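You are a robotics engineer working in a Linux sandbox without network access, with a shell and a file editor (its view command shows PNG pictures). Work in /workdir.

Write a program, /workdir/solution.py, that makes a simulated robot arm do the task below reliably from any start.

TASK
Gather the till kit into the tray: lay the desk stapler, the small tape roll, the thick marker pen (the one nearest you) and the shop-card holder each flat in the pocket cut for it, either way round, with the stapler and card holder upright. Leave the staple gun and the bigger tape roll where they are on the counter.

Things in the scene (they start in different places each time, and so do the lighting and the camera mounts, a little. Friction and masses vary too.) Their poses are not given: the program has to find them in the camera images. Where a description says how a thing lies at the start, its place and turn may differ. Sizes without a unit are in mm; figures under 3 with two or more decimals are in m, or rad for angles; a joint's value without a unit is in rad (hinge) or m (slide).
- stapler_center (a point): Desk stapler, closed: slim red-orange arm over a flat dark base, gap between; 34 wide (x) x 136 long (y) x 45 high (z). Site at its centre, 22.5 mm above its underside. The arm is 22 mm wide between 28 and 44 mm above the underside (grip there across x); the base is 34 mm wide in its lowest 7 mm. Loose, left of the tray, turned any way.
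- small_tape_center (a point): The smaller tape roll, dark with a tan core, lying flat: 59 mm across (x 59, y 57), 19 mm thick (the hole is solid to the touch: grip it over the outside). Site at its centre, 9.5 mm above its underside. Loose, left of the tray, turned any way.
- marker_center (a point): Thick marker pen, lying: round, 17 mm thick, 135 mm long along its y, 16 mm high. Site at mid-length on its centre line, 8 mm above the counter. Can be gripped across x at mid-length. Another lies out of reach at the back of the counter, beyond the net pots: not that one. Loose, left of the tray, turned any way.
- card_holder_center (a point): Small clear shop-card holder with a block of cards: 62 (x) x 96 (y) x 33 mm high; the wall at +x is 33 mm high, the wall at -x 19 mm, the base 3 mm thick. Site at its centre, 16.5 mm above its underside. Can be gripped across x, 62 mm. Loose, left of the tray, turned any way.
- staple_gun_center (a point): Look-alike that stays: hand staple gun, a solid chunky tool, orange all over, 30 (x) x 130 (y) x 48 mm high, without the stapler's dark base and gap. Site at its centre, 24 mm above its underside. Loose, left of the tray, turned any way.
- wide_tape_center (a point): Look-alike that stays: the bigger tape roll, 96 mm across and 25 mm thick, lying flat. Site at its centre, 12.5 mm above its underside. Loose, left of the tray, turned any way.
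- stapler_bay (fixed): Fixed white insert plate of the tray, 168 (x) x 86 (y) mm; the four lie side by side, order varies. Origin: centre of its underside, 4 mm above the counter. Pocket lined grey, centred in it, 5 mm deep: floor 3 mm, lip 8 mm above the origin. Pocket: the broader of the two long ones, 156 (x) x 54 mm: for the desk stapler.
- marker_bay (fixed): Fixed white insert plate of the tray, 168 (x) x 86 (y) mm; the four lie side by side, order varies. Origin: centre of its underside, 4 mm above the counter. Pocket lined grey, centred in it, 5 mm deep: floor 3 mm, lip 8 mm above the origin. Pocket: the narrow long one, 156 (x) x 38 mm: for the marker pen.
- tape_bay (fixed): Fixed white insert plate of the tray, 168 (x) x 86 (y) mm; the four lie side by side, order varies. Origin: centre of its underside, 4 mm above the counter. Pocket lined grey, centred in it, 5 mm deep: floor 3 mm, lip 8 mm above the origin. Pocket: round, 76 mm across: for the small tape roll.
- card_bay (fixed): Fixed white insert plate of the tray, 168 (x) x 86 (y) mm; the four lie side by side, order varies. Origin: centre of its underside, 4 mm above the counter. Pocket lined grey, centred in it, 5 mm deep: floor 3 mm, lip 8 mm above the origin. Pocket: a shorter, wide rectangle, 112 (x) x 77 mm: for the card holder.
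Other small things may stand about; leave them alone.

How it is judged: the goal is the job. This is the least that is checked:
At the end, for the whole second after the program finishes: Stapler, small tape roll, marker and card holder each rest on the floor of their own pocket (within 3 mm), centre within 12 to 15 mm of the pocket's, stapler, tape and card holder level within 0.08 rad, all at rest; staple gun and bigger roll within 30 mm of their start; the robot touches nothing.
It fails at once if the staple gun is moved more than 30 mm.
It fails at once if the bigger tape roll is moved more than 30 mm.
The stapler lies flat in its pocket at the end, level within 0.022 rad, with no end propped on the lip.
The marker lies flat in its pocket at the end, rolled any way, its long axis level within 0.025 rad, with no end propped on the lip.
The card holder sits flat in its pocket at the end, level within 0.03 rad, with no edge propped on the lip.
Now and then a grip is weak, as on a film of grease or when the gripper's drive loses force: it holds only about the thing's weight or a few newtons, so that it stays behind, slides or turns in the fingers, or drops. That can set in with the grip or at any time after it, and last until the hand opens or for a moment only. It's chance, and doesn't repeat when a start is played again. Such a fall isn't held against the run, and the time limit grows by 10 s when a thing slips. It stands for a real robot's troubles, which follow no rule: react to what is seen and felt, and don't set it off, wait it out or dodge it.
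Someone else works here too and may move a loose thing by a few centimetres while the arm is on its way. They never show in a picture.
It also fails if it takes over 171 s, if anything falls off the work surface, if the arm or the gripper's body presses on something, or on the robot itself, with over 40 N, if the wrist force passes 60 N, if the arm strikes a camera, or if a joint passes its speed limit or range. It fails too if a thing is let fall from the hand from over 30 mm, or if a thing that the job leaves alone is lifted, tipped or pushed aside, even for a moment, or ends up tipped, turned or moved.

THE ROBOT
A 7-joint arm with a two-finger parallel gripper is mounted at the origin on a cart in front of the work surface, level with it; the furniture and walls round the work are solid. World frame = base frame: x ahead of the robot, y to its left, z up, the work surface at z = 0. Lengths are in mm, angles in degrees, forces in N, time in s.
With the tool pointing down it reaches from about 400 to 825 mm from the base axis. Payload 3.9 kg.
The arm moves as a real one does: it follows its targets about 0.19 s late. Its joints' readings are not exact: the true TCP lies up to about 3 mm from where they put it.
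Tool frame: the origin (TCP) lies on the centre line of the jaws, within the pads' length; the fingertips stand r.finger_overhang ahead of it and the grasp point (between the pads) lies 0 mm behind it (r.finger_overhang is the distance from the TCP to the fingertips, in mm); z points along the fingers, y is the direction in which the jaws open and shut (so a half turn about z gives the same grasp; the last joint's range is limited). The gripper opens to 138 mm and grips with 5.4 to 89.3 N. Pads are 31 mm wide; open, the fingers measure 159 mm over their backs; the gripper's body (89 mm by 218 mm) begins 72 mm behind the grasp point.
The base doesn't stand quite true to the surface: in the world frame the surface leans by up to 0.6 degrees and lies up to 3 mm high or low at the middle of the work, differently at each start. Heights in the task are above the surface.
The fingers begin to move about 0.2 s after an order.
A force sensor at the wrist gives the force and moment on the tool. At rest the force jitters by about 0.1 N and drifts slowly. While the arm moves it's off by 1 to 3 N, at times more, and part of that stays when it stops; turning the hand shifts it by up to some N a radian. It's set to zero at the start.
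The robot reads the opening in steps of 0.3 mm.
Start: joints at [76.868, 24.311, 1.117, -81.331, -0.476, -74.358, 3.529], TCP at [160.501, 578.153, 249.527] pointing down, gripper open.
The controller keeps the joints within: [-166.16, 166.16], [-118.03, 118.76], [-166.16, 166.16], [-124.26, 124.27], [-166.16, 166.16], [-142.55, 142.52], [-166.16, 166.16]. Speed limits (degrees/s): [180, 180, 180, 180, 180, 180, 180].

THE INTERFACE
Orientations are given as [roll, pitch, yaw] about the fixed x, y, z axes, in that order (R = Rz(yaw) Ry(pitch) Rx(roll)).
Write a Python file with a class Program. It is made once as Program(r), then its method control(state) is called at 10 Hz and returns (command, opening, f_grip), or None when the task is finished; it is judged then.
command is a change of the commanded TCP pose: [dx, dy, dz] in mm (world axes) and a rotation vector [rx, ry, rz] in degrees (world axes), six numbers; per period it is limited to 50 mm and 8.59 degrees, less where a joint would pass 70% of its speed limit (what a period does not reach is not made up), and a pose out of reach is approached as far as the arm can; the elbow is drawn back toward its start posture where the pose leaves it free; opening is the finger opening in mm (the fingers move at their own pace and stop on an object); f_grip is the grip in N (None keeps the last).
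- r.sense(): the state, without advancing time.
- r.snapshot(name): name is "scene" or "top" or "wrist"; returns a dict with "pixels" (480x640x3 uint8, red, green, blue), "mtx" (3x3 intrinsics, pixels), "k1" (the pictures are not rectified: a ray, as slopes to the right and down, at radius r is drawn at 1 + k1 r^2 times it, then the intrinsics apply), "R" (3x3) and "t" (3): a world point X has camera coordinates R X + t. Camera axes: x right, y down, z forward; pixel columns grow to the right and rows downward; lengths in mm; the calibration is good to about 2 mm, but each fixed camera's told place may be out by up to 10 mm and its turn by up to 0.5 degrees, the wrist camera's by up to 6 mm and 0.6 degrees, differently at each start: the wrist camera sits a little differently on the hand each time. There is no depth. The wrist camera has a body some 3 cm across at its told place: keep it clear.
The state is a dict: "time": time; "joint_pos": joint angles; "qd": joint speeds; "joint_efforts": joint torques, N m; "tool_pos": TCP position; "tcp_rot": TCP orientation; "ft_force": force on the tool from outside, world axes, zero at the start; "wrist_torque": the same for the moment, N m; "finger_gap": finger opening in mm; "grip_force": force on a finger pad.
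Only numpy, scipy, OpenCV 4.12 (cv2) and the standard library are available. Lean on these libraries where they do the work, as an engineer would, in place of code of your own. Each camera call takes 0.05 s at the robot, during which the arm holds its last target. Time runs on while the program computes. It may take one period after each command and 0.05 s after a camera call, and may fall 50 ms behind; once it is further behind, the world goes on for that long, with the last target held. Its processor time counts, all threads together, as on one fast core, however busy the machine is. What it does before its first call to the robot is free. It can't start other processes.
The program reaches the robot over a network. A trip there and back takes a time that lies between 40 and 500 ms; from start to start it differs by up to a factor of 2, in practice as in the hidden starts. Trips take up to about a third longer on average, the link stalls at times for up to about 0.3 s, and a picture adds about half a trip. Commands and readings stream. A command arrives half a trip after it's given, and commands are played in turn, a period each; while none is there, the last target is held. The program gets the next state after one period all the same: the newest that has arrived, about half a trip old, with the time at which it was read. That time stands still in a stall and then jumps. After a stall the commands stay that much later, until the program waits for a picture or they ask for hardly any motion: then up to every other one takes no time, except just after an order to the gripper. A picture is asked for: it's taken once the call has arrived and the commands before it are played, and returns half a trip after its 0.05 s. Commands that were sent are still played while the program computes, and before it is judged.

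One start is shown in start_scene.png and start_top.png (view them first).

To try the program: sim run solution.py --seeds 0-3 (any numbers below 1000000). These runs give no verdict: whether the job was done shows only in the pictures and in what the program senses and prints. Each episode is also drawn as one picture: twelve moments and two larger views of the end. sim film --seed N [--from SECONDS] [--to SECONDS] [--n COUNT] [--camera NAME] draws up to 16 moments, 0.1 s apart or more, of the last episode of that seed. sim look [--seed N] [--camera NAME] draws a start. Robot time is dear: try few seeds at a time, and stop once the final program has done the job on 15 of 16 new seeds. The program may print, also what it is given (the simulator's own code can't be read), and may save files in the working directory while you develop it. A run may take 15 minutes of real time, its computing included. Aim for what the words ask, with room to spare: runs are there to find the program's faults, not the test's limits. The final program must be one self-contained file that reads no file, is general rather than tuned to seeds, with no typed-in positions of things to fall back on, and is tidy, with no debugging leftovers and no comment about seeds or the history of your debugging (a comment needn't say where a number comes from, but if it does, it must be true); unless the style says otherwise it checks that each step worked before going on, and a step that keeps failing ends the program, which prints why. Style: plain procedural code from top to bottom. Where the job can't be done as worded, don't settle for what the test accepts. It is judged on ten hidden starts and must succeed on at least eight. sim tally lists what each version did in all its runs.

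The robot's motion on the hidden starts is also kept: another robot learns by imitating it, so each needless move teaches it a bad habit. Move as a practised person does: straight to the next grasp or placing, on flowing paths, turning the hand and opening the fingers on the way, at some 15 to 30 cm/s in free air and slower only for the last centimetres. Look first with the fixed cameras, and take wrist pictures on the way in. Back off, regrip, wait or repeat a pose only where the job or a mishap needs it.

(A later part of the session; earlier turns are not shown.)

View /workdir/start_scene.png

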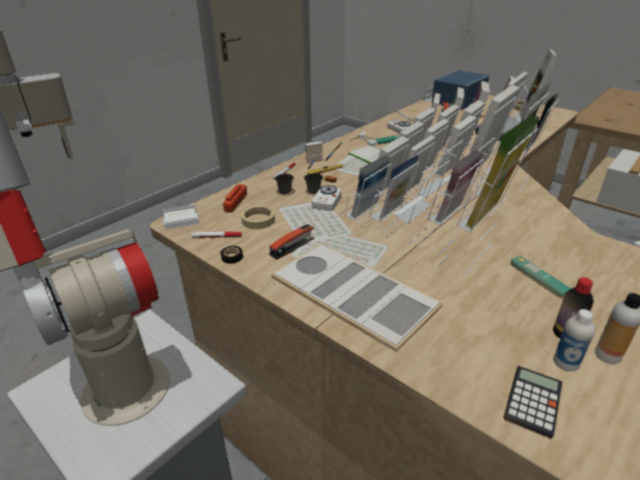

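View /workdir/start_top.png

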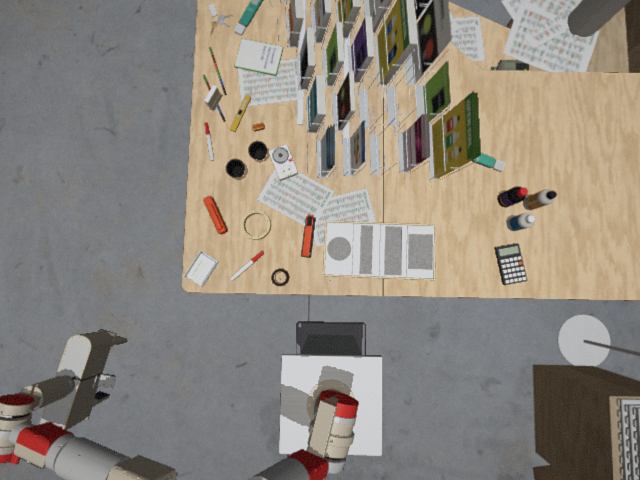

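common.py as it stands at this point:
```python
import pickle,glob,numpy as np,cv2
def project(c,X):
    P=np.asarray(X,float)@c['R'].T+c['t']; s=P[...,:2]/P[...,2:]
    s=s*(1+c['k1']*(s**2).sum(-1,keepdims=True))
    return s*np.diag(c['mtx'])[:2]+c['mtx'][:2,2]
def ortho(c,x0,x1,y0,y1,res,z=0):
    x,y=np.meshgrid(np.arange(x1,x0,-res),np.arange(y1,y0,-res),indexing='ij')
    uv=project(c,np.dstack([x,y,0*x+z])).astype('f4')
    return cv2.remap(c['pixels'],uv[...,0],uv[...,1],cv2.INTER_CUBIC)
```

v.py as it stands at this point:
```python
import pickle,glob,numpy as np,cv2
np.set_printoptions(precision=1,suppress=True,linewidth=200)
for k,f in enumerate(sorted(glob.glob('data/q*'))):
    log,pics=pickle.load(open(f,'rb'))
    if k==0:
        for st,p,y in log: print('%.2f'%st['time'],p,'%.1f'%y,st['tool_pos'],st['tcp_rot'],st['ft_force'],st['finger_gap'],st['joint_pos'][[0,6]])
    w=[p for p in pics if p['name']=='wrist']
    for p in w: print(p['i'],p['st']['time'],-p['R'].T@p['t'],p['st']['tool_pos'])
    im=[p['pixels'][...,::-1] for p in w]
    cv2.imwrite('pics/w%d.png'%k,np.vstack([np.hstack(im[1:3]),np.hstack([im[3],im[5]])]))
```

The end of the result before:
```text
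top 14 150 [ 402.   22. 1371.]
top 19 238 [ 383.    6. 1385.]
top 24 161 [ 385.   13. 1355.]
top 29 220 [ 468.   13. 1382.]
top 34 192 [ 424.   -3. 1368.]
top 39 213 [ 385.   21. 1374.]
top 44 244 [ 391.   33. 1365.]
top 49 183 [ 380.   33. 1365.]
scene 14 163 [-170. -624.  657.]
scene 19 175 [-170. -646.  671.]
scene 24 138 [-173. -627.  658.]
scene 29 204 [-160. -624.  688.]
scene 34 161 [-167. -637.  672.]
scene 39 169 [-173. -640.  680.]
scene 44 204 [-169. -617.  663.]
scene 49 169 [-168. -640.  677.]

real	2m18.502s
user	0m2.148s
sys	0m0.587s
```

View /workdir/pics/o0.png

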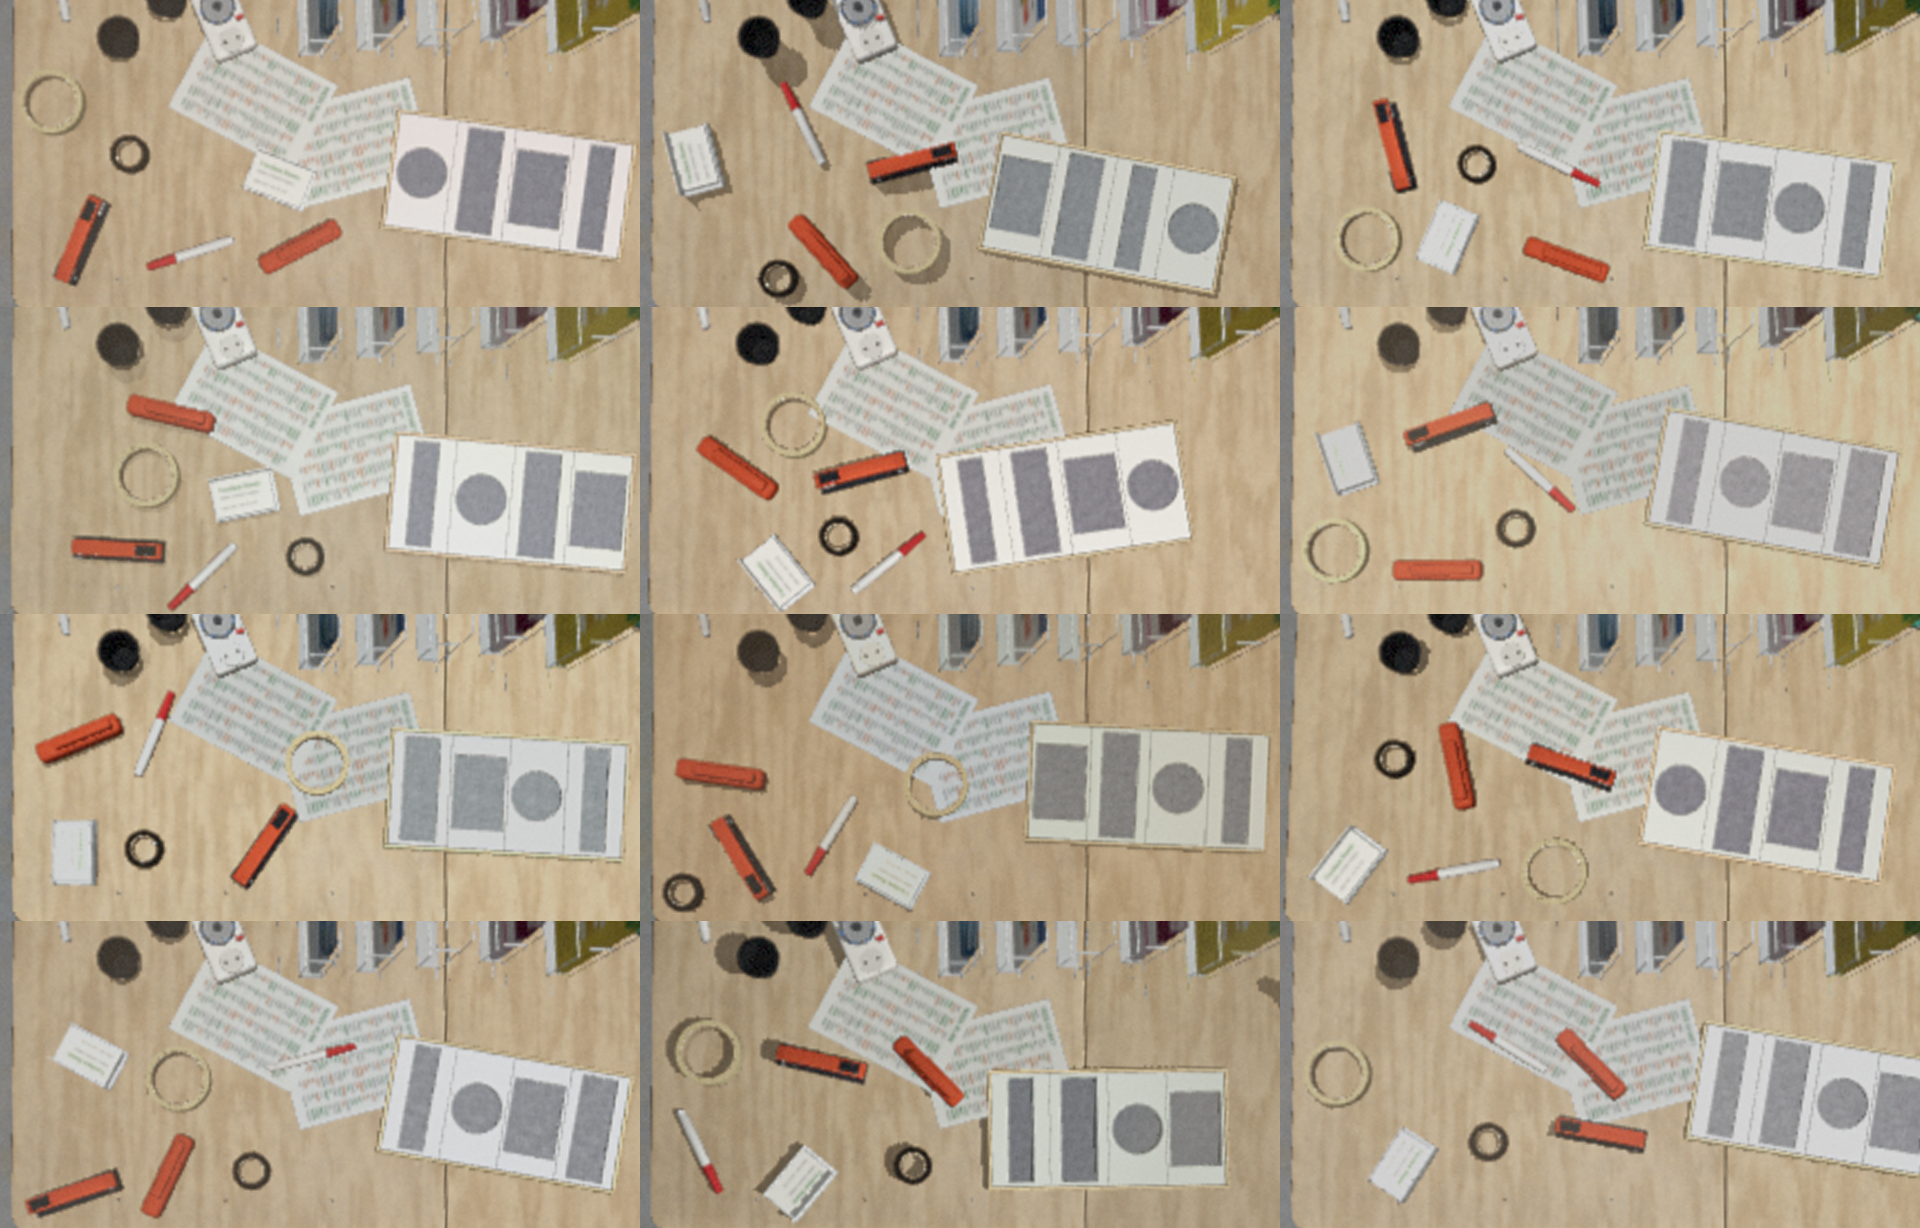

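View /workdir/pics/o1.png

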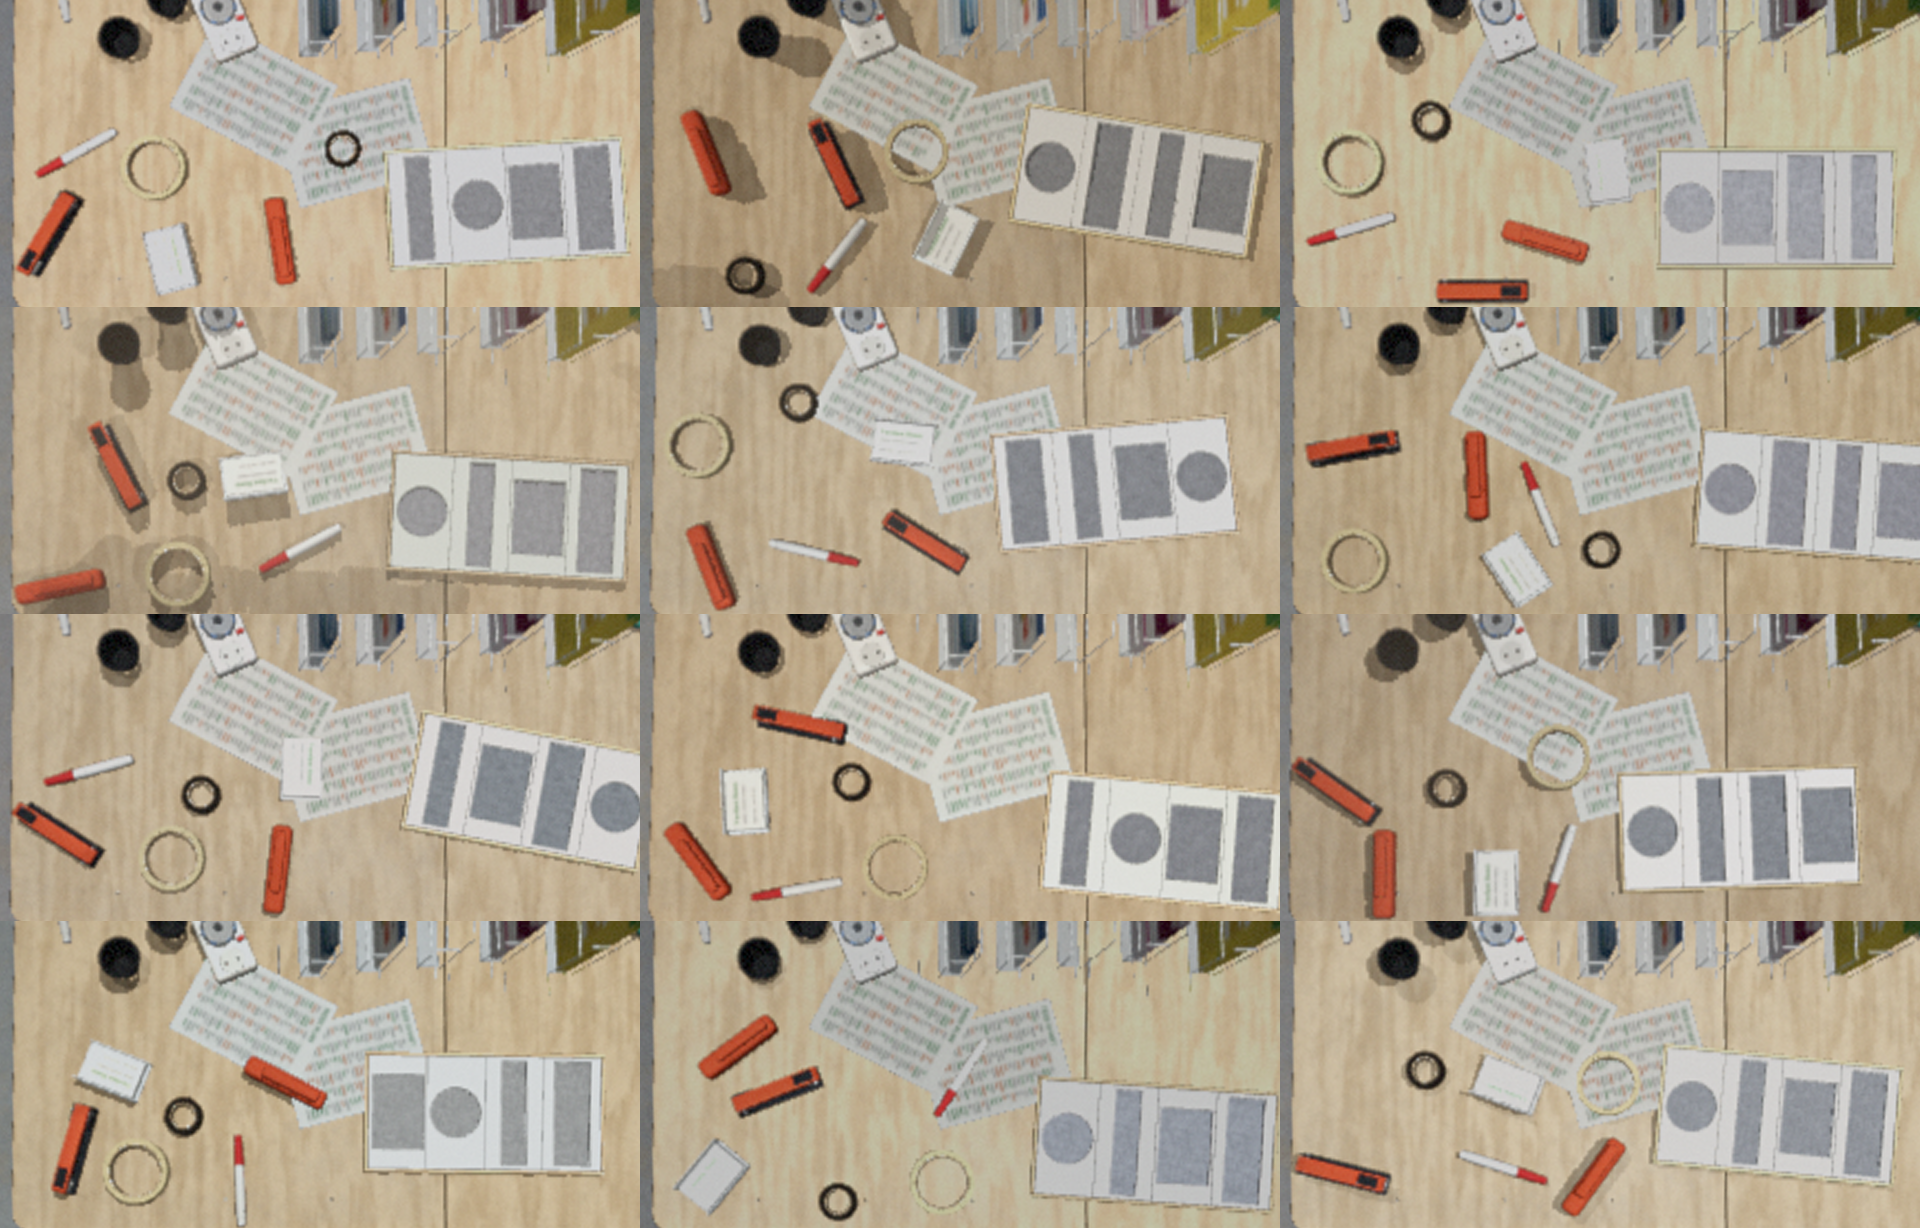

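```bash
cd /workdir; cat > v.py <<'E'
from common import *
from scipy.spatial.transform import Rotation as Ro
np.set_printoptions(precision=2,suppress=True,linewidth=200)
rows=[]
for k,f in enumerate(sorted(glob.glob('data/q*'))):
    log,pics=pickle.load(open(f,'rb'))
    w=[p for p in pics if p['name']=='wrist']
    for p in (w[0],w[2],w[5]):
        Rt=Ro.from_euler('xyz',p['st']['tcp_rot'],degrees=True).as_matrix()
        print(Rt.T@(-p['R'].T@p['t']-p['st']['tool_pos']),Ro.from_matrix(Rt.T@p['R'].T).as_euler('xyz',degrees=True))
    for a,b,box in((1,2,(520,680,220,420)),(4,5,(520,680,-300,0))):
        o=[cv2.cvtColor(ortho(w[i],*box,.5),cv2.COLOR_RGB2GRAY).astype('f4') for i in (a,b)]
        print('shift',np.array(cv2.phaseCorrelate(*o)[0])*.5)
    p=w[0];Rt=Ro.from_euler('xyz',p['st']['tcp_rot'],degrees=True).as_matrix()
    im=cv2.resize((255*(p['pixels'][...,::-1]/255)**.6).astype('u1'),None,fx=3,fy=3,interpolation=cv2.INTER_CUBIC)
    for x in(-15.5,15.5):
      for y in(-68.8,68.8):
        for z in(11,-25):
            uv=project(p,p['st']['tool_pos']+Rt@[x,y,z]);cv2.circle(im,tuple(((uv+.5)*3).astype(int)),3,(0,0,255),-1)
    rows.append(im[780:1260])
cv2.imwrite('pics/f.png',np.vstack(rows))
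E
python3 v.py
```

View /workdir/pics/f.png

```text
[  80.3    -0.49 -167.04] [-15.77   0.01  90.04]
[  79.78   -1.03 -165.9 ] [-15.91   0.07  89.99]
[  79.94   -0.64 -167.27] [-15.75   0.01  90.03]
shift [0.04 0.05]
shift [-0.04  0.21]
[  80.27   -0.49 -167.08] [-15.77   0.01  90.04]
[  80.48   -0.65 -165.76] [-15.87   0.05  90.04]
[  79.98   -0.66 -166.53] [-15.83  -0.    90.03]
shift [-0.01  0.24]
shift [-0.1   0.08]
[  80.25   -0.45 -167.1 ] [-15.77   0.01  90.04]
[  80.35   -0.73 -165.77] [-15.87   0.05  90.03]
[  80.15   -1.57 -167.06] [-15.78   0.01  89.93]
shift [-0.28  0.45]
shift [-0.06  0.08]
```

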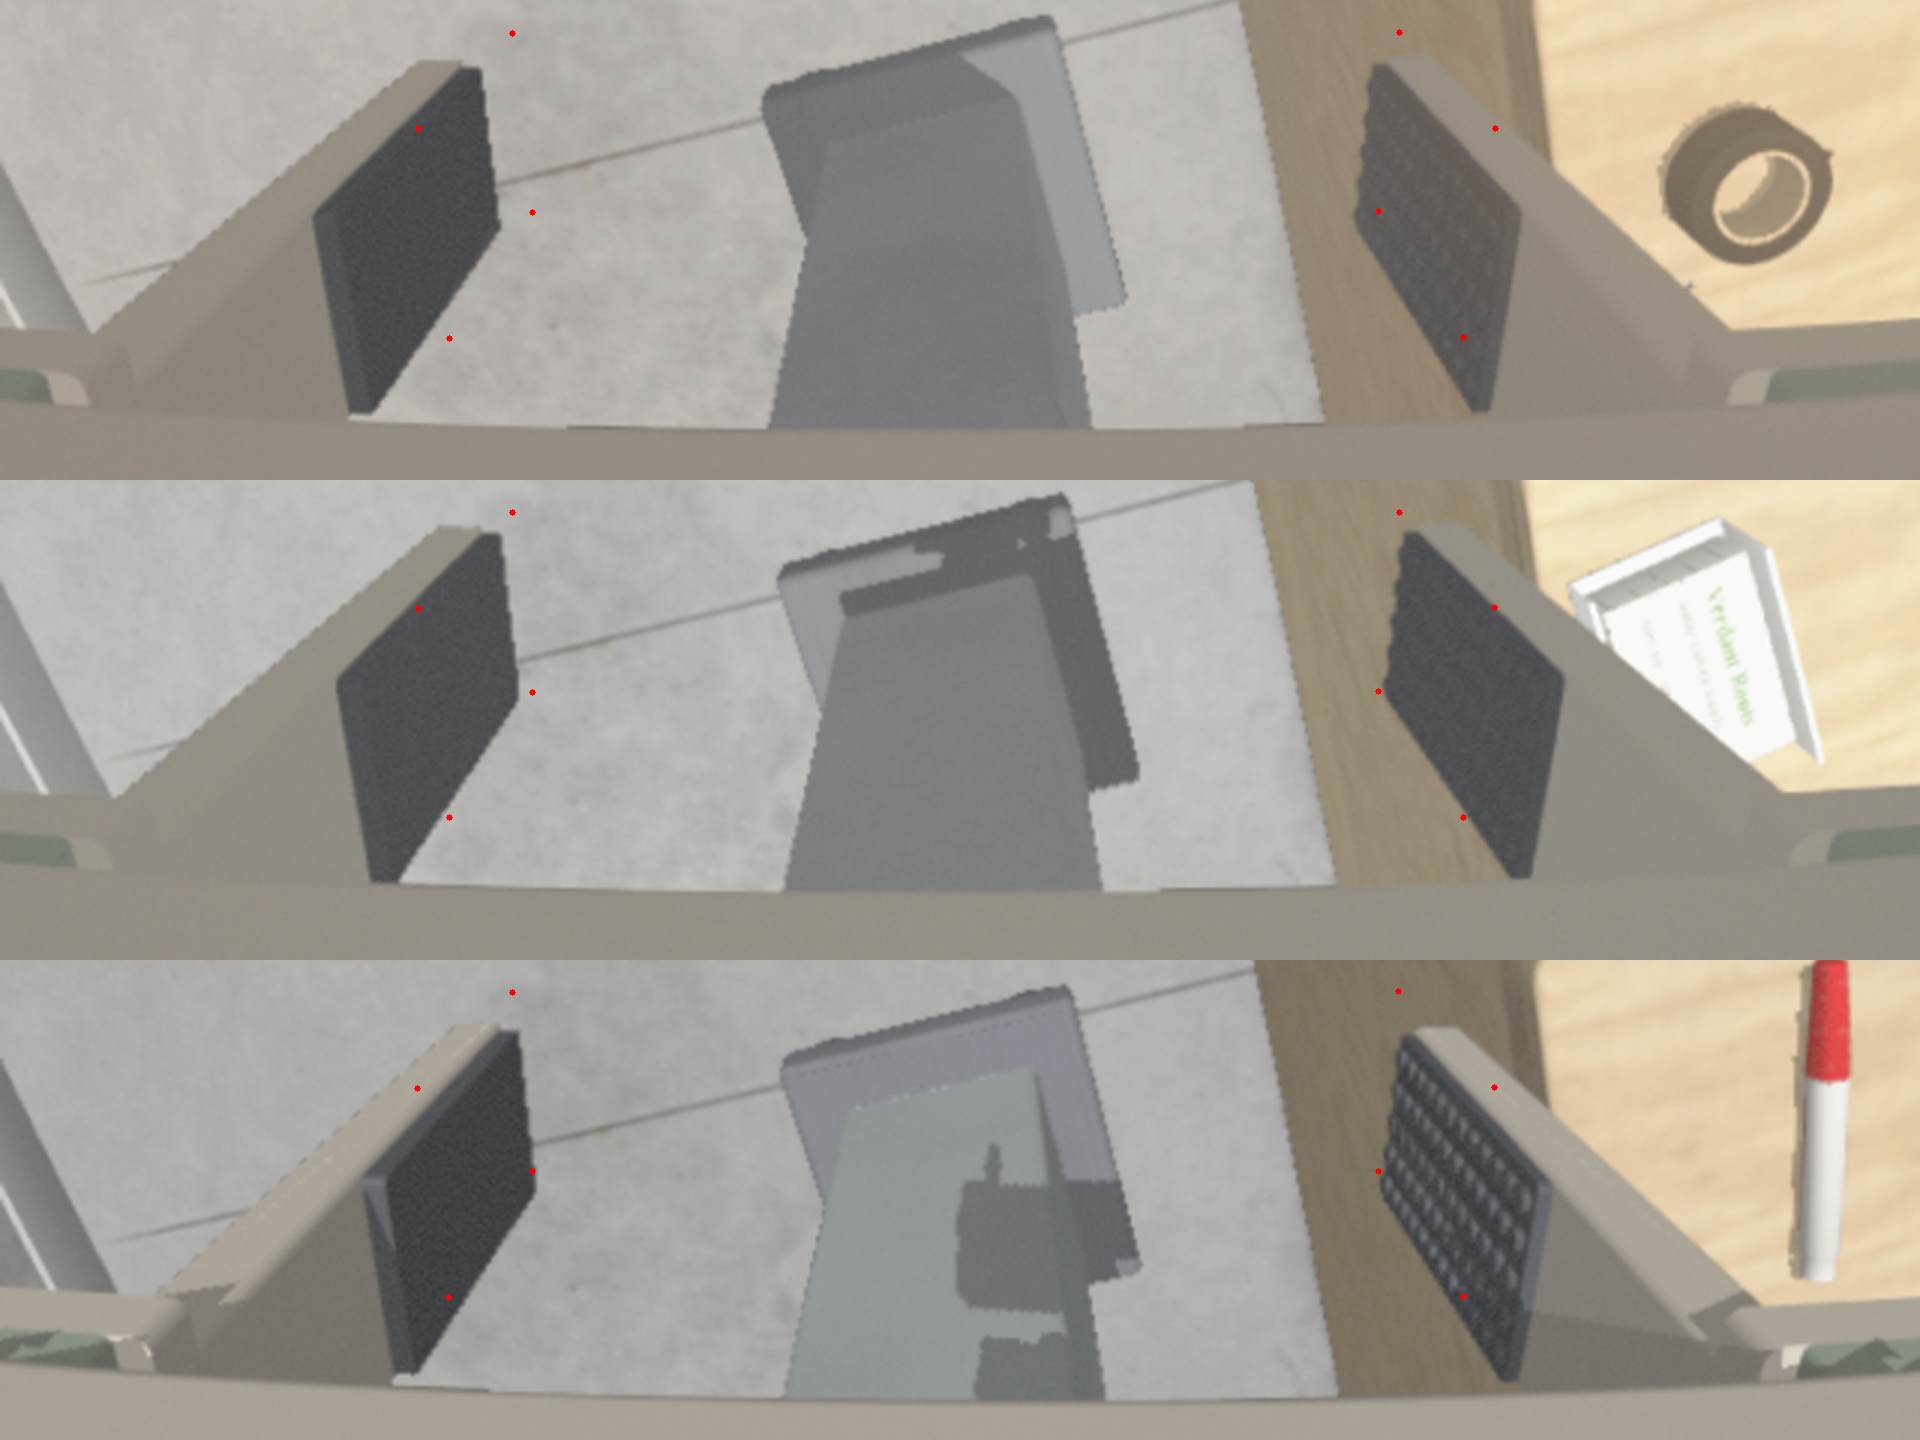

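```bash
cd /workdir; (for s in $(seq 10 49); do f=$(sim look --seed $s --camera wrist | awk '{print $2}'); mv $f looks/wrist_$s.png; done)
cat > v.py <<'E'
from common import *
W=[[p for p in pickle.load(open(f,'rb'))[1] if p['name']=='wrist'] for f in sorted(glob.glob('data/q*'))]
def crop(k,i,u,v,h=120):
    return cv2.resize(cv2.getRectSubPix(W[k][i]['pixels'],(2*h,2*h),(u,v)),(640,640),interpolation=cv2.INTER_CUBIC)
a=[crop(2,3,415,120),crop(1,1,235,320),crop(0,1,405,340),crop(0,3,525,110),crop(1,1,260,100),crop(2,5,110,290),crop(0,3,305,90),crop(2,1,245,265),crop(1,3,400,90)]
cv2.imwrite('pics/c.png',np.vstack([np.hstack(a[i:i+3]) for i in(0,3,6)])[...,::-1])
E
python3 v.py
```

View /workdir/pics/c.png

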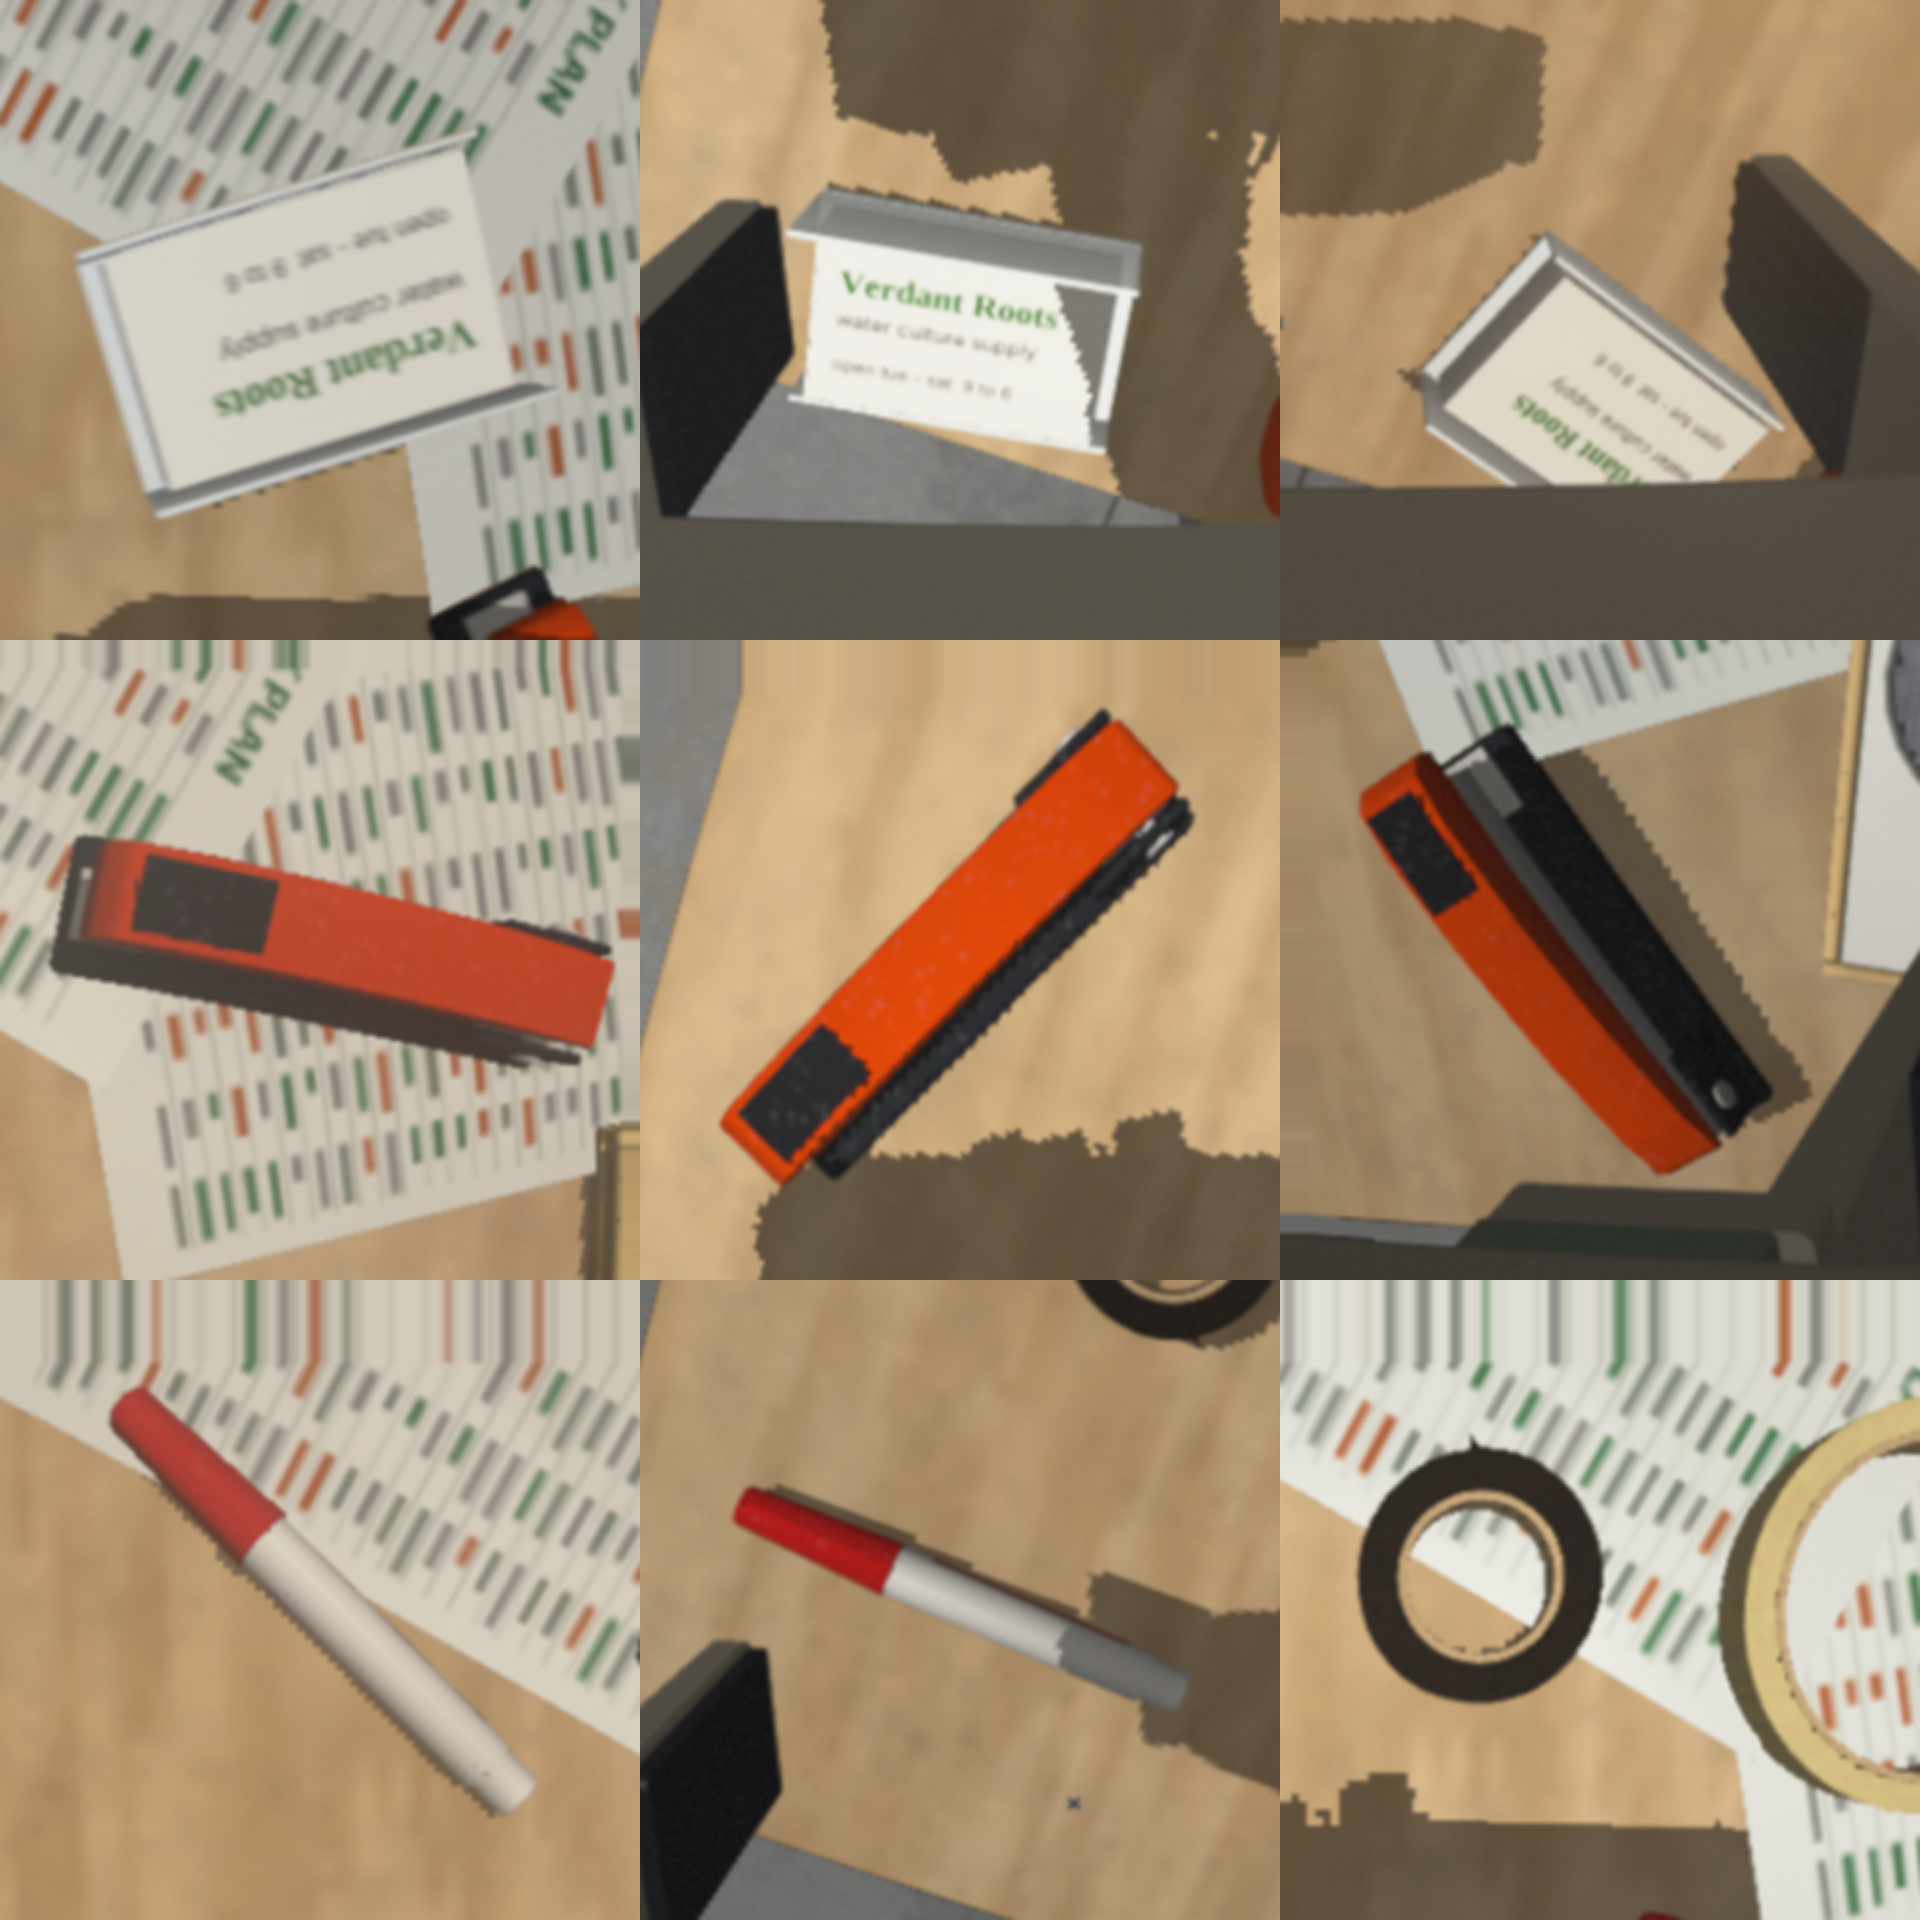

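```bash
cd /workdir; cat > fing.py <<'E'
from common import *
from scipy.spatial.transform import Rotation as Ro
from scipy.optimize import minimize
from scipy.ndimage import map_coordinates
np.set_printoptions(precision=2,suppress=True,linewidth=200)
ref=pickle.load(open(sorted(glob.glob('data/q*'))[0],'rb'))[1][2]
Rc=Ro.from_euler('xyz',[-15.77,.01,90.04],degrees=True).as_matrix().T
cam=dict(mtx=ref['mtx'],k1=ref['k1'],R=Rc,t=-Rc@np.array([80.27,-.48,-167.07]))
ims=[cv2.imread(f'looks/wrist_{s}.png')[...,::-1] for s in range(10,50)]
L=[cv2.GaussianBlur(np.log(i.astype('f4')+10).mean(2),(0,0),.8) for i in ims]
def model(g):
    w,ztop,yb,wf,yo,zt=g
    out=[]
    for s in(-1,1):
        out+=[((-w+2,69*s,zt),(w-2,69*s,zt),(0,-.7*s,.7),1),((-w,69*s,zt-3),(-w,69*s,ztop+8),(-1,0,0),1),
        ((w,yb*s,zt-3),(w,yb*s,ztop+3),(1,0,0),1),((-w+4,yb*s,ztop),(w-2,yb*s,ztop),(0,.7*s,-.7),1),
        ((wf,yo*s,8),(wf,yo*s,-45),(1,0,0),0)]
    P=np.vstack([np.linspace(a,b,14) for a,b,n,k in out]);N=np.repeat([o[2] for o in out],14,0);K=np.repeat([o[3] for o in out],14)
    return P,N,K
def score(l,m,o,d):
    P,N,K=m; P=P@Ro.from_euler('z',o[3],degrees=True).as_matrix().T+o[:3]
    a,b=[map_coordinates(l,project(cam,P+s*d*N).T[::-1],order=1) for s in(1,-1)]
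    e=np.tanh((a-b)/.4); return np.where(K,e,abs(e)).mean()
g=np.array([14,-35,72,15.5,79.5,11.])
O=np.zeros((40,4))
for it in range(3):
    m=model(g)
    for i,l in enumerate(L):
        if it==0: O[i]=max(([x,y,z,0] for x in range(-8,9,2) for y in range(-8,9,2) for z in(-6,-2,2,6)),key=lambda o:score(l,m,np.array(o),2.))
        for d in (1.5,.7): O[i]=minimize(lambda o:-score(l,m,o,d),O[i],method='Nelder-Mead',options=dict(initial_simplex=O[i]+np.r_[[np.zeros(4)],np.eye(4)*.7],xatol=.03)).x
    for d in(1.5,.7): g[:5]=minimize(lambda g:-np.mean([score(l,model([*g,11]),o,d) for l,o in zip(L[:20],O)]),g[:5],method='Nelder-Mead',options=dict(initial_simplex=g[:5]+np.r_[[np.zeros(5)],np.eye(5)],xatol=.03)).x
    print(g,O.mean(0),O.std(0),np.array([score(l,model(g),o,.7) for l,o in zip(L,O)]).round(2))
print(O)
rows=[]
for i in range(3):
    im=cv2.resize((255*(ims[i][...,::-1]/255)**.6).astype('u1'),None,fx=3,fy=3,interpolation=cv2.INTER_CUBIC)
    P=model(g)[0]@Ro.from_euler('z',O[i,3],degrees=True).as_matrix().T+O[i,:3]
    for uv in project(cam,P): cv2.circle(im,tuple(((uv+.5)*3).astype(int)),2,(0,0,255),-1)
    rows.append(im[780:1260])
cv2.imwrite('pics/f.png',np.vstack(rows))
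E
time python3 fing.py
```

View /workdir/pics/f.png

```text
[ 13.77 -35.18  72.17  15.17  79.75  11.  ] [-1.05 -1.14 -2.26  0.06] [2.93 2.43 2.75 0.39] [0.8  0.67 0.82 0.78 0.77 0.67 0.69 0.81 0.83 0.8  0.78 0.8  0.82 0.68 0.81 0.78 0.8  0.83 0.83 0.81 0.78 0.84 0.73 0.73 0.8  0.8  0.77 0.72 0.64 0.81 0.82 0.83 0.74 0.84 0.81 0.73 0.8  0.81 0.81
 0.77]
[ 13.75 -35.46  72.18  13.97  81.24  11.  ] [-1.03 -1.19 -2.15  0.05] [2.94 2.42 2.76 0.34] [0.81 0.66 0.83 0.79 0.78 0.68 0.71 0.82 0.84 0.81 0.79 0.81 0.83 0.67 0.82 0.79 0.81 0.84 0.84 0.82 0.79 0.85 0.81 0.81 0.81 0.82 0.79 0.72 0.7  0.82 0.83 0.83 0.76 0.85 0.82 0.73 0.81 0.82 0.83
 0.78]
[ 13.75 -35.74  72.17  13.3   82.04  11.  ] [-1.02 -1.2  -2.03  0.05] [2.96 2.4  2.7  0.32] [0.81 0.72 0.84 0.8  0.78 0.69 0.71 0.83 0.84 0.81 0.79 0.81 0.83 0.66 0.82 0.79 0.81 0.84 0.84 0.82 0.79 0.85 0.82 0.81 0.81 0.82 0.79 0.72 0.7  0.83 0.83 0.84 0.76 0.85 0.82 0.73 0.82 0.82 0.83
 0.78]
[[-4.38 -4.73  1.12 -0.33]
 [-5.79  1.39  0.26  0.15]
 [ 1.   -1.47 -5.54  0.03]
 [-0.96  2.58 -4.29  0.22]
 [-3.44  0.47 -2.77 -0.1 ]
 [-0.17 -6.38 -5.58 -0.04]
 [-4.15 -1.57 -5.07  0.19]
 [ 2.64 -1.49 -5.72  0.5 ]
 [-4.37  0.18 -5.87  0.33]
 [-2.27 -3.86 -1.66  0.42]
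 [-0.8  -0.58 -4.12 -0.21]
 [ 1.03 -0.31 -3.31  0.02]
 [-3.02  0.13  0.11 -0.3 ]
 [-2.37  0.74 -4.67  0.85]
 [ 3.79 -5.55  0.25 -0.3 ]
 [-3.37 -4.69 -2.27 -0.26]
 [-5.55 -2.27 -3.55  0.15]
 [-0.61  3.18  0.3   0.04]
 [ 1.9  -3.2   0.46  0.11]
 [-4.15 -0.33 -4.64 -0.61]
 [-4.15 -0.99  0.75 -0.3 ]
 [ 2.1   3.93 -2.51  0.51]
 [-0.39 -1.78 -4.43  0.38]
 [ 4.59 -0.78 -0.89  0.39]
 [-4.57 -2.82 -2.52  0.05]
 [-4.68  0.17  2.11 -0.45]
 [-0.16  1.44  1.15 -0.12]
 [-2.46 -1.35  3.97  0.76]
 [-3.84  0.27 -3.51  0.24]
 [ 1.18  1.76 -1.89 -0.19]
 [-1.97 -4.97  2.75 -0.33]
 [ 2.16 -0.58 -6.24  0.16]
 [-1.42 -3.01 -2.08 -0.15]
 [ 3.44 -0.64 -2.96  0.38]
 [-1.67 -4.45 -6.04  0.06]
 [-4.08 -0.8   0.03  0.13]
 [ 3.   -1.38 -2.09 -0.41]
 [ 1.2  -1.12  2.15  0.19]
 [ 4.39 -4.38  0.24  0.09]
 [ 1.64  1.29 -2.5  -0.25]]

real	0m6.395s
user	0m6.853s
sys	0m0.107s
```

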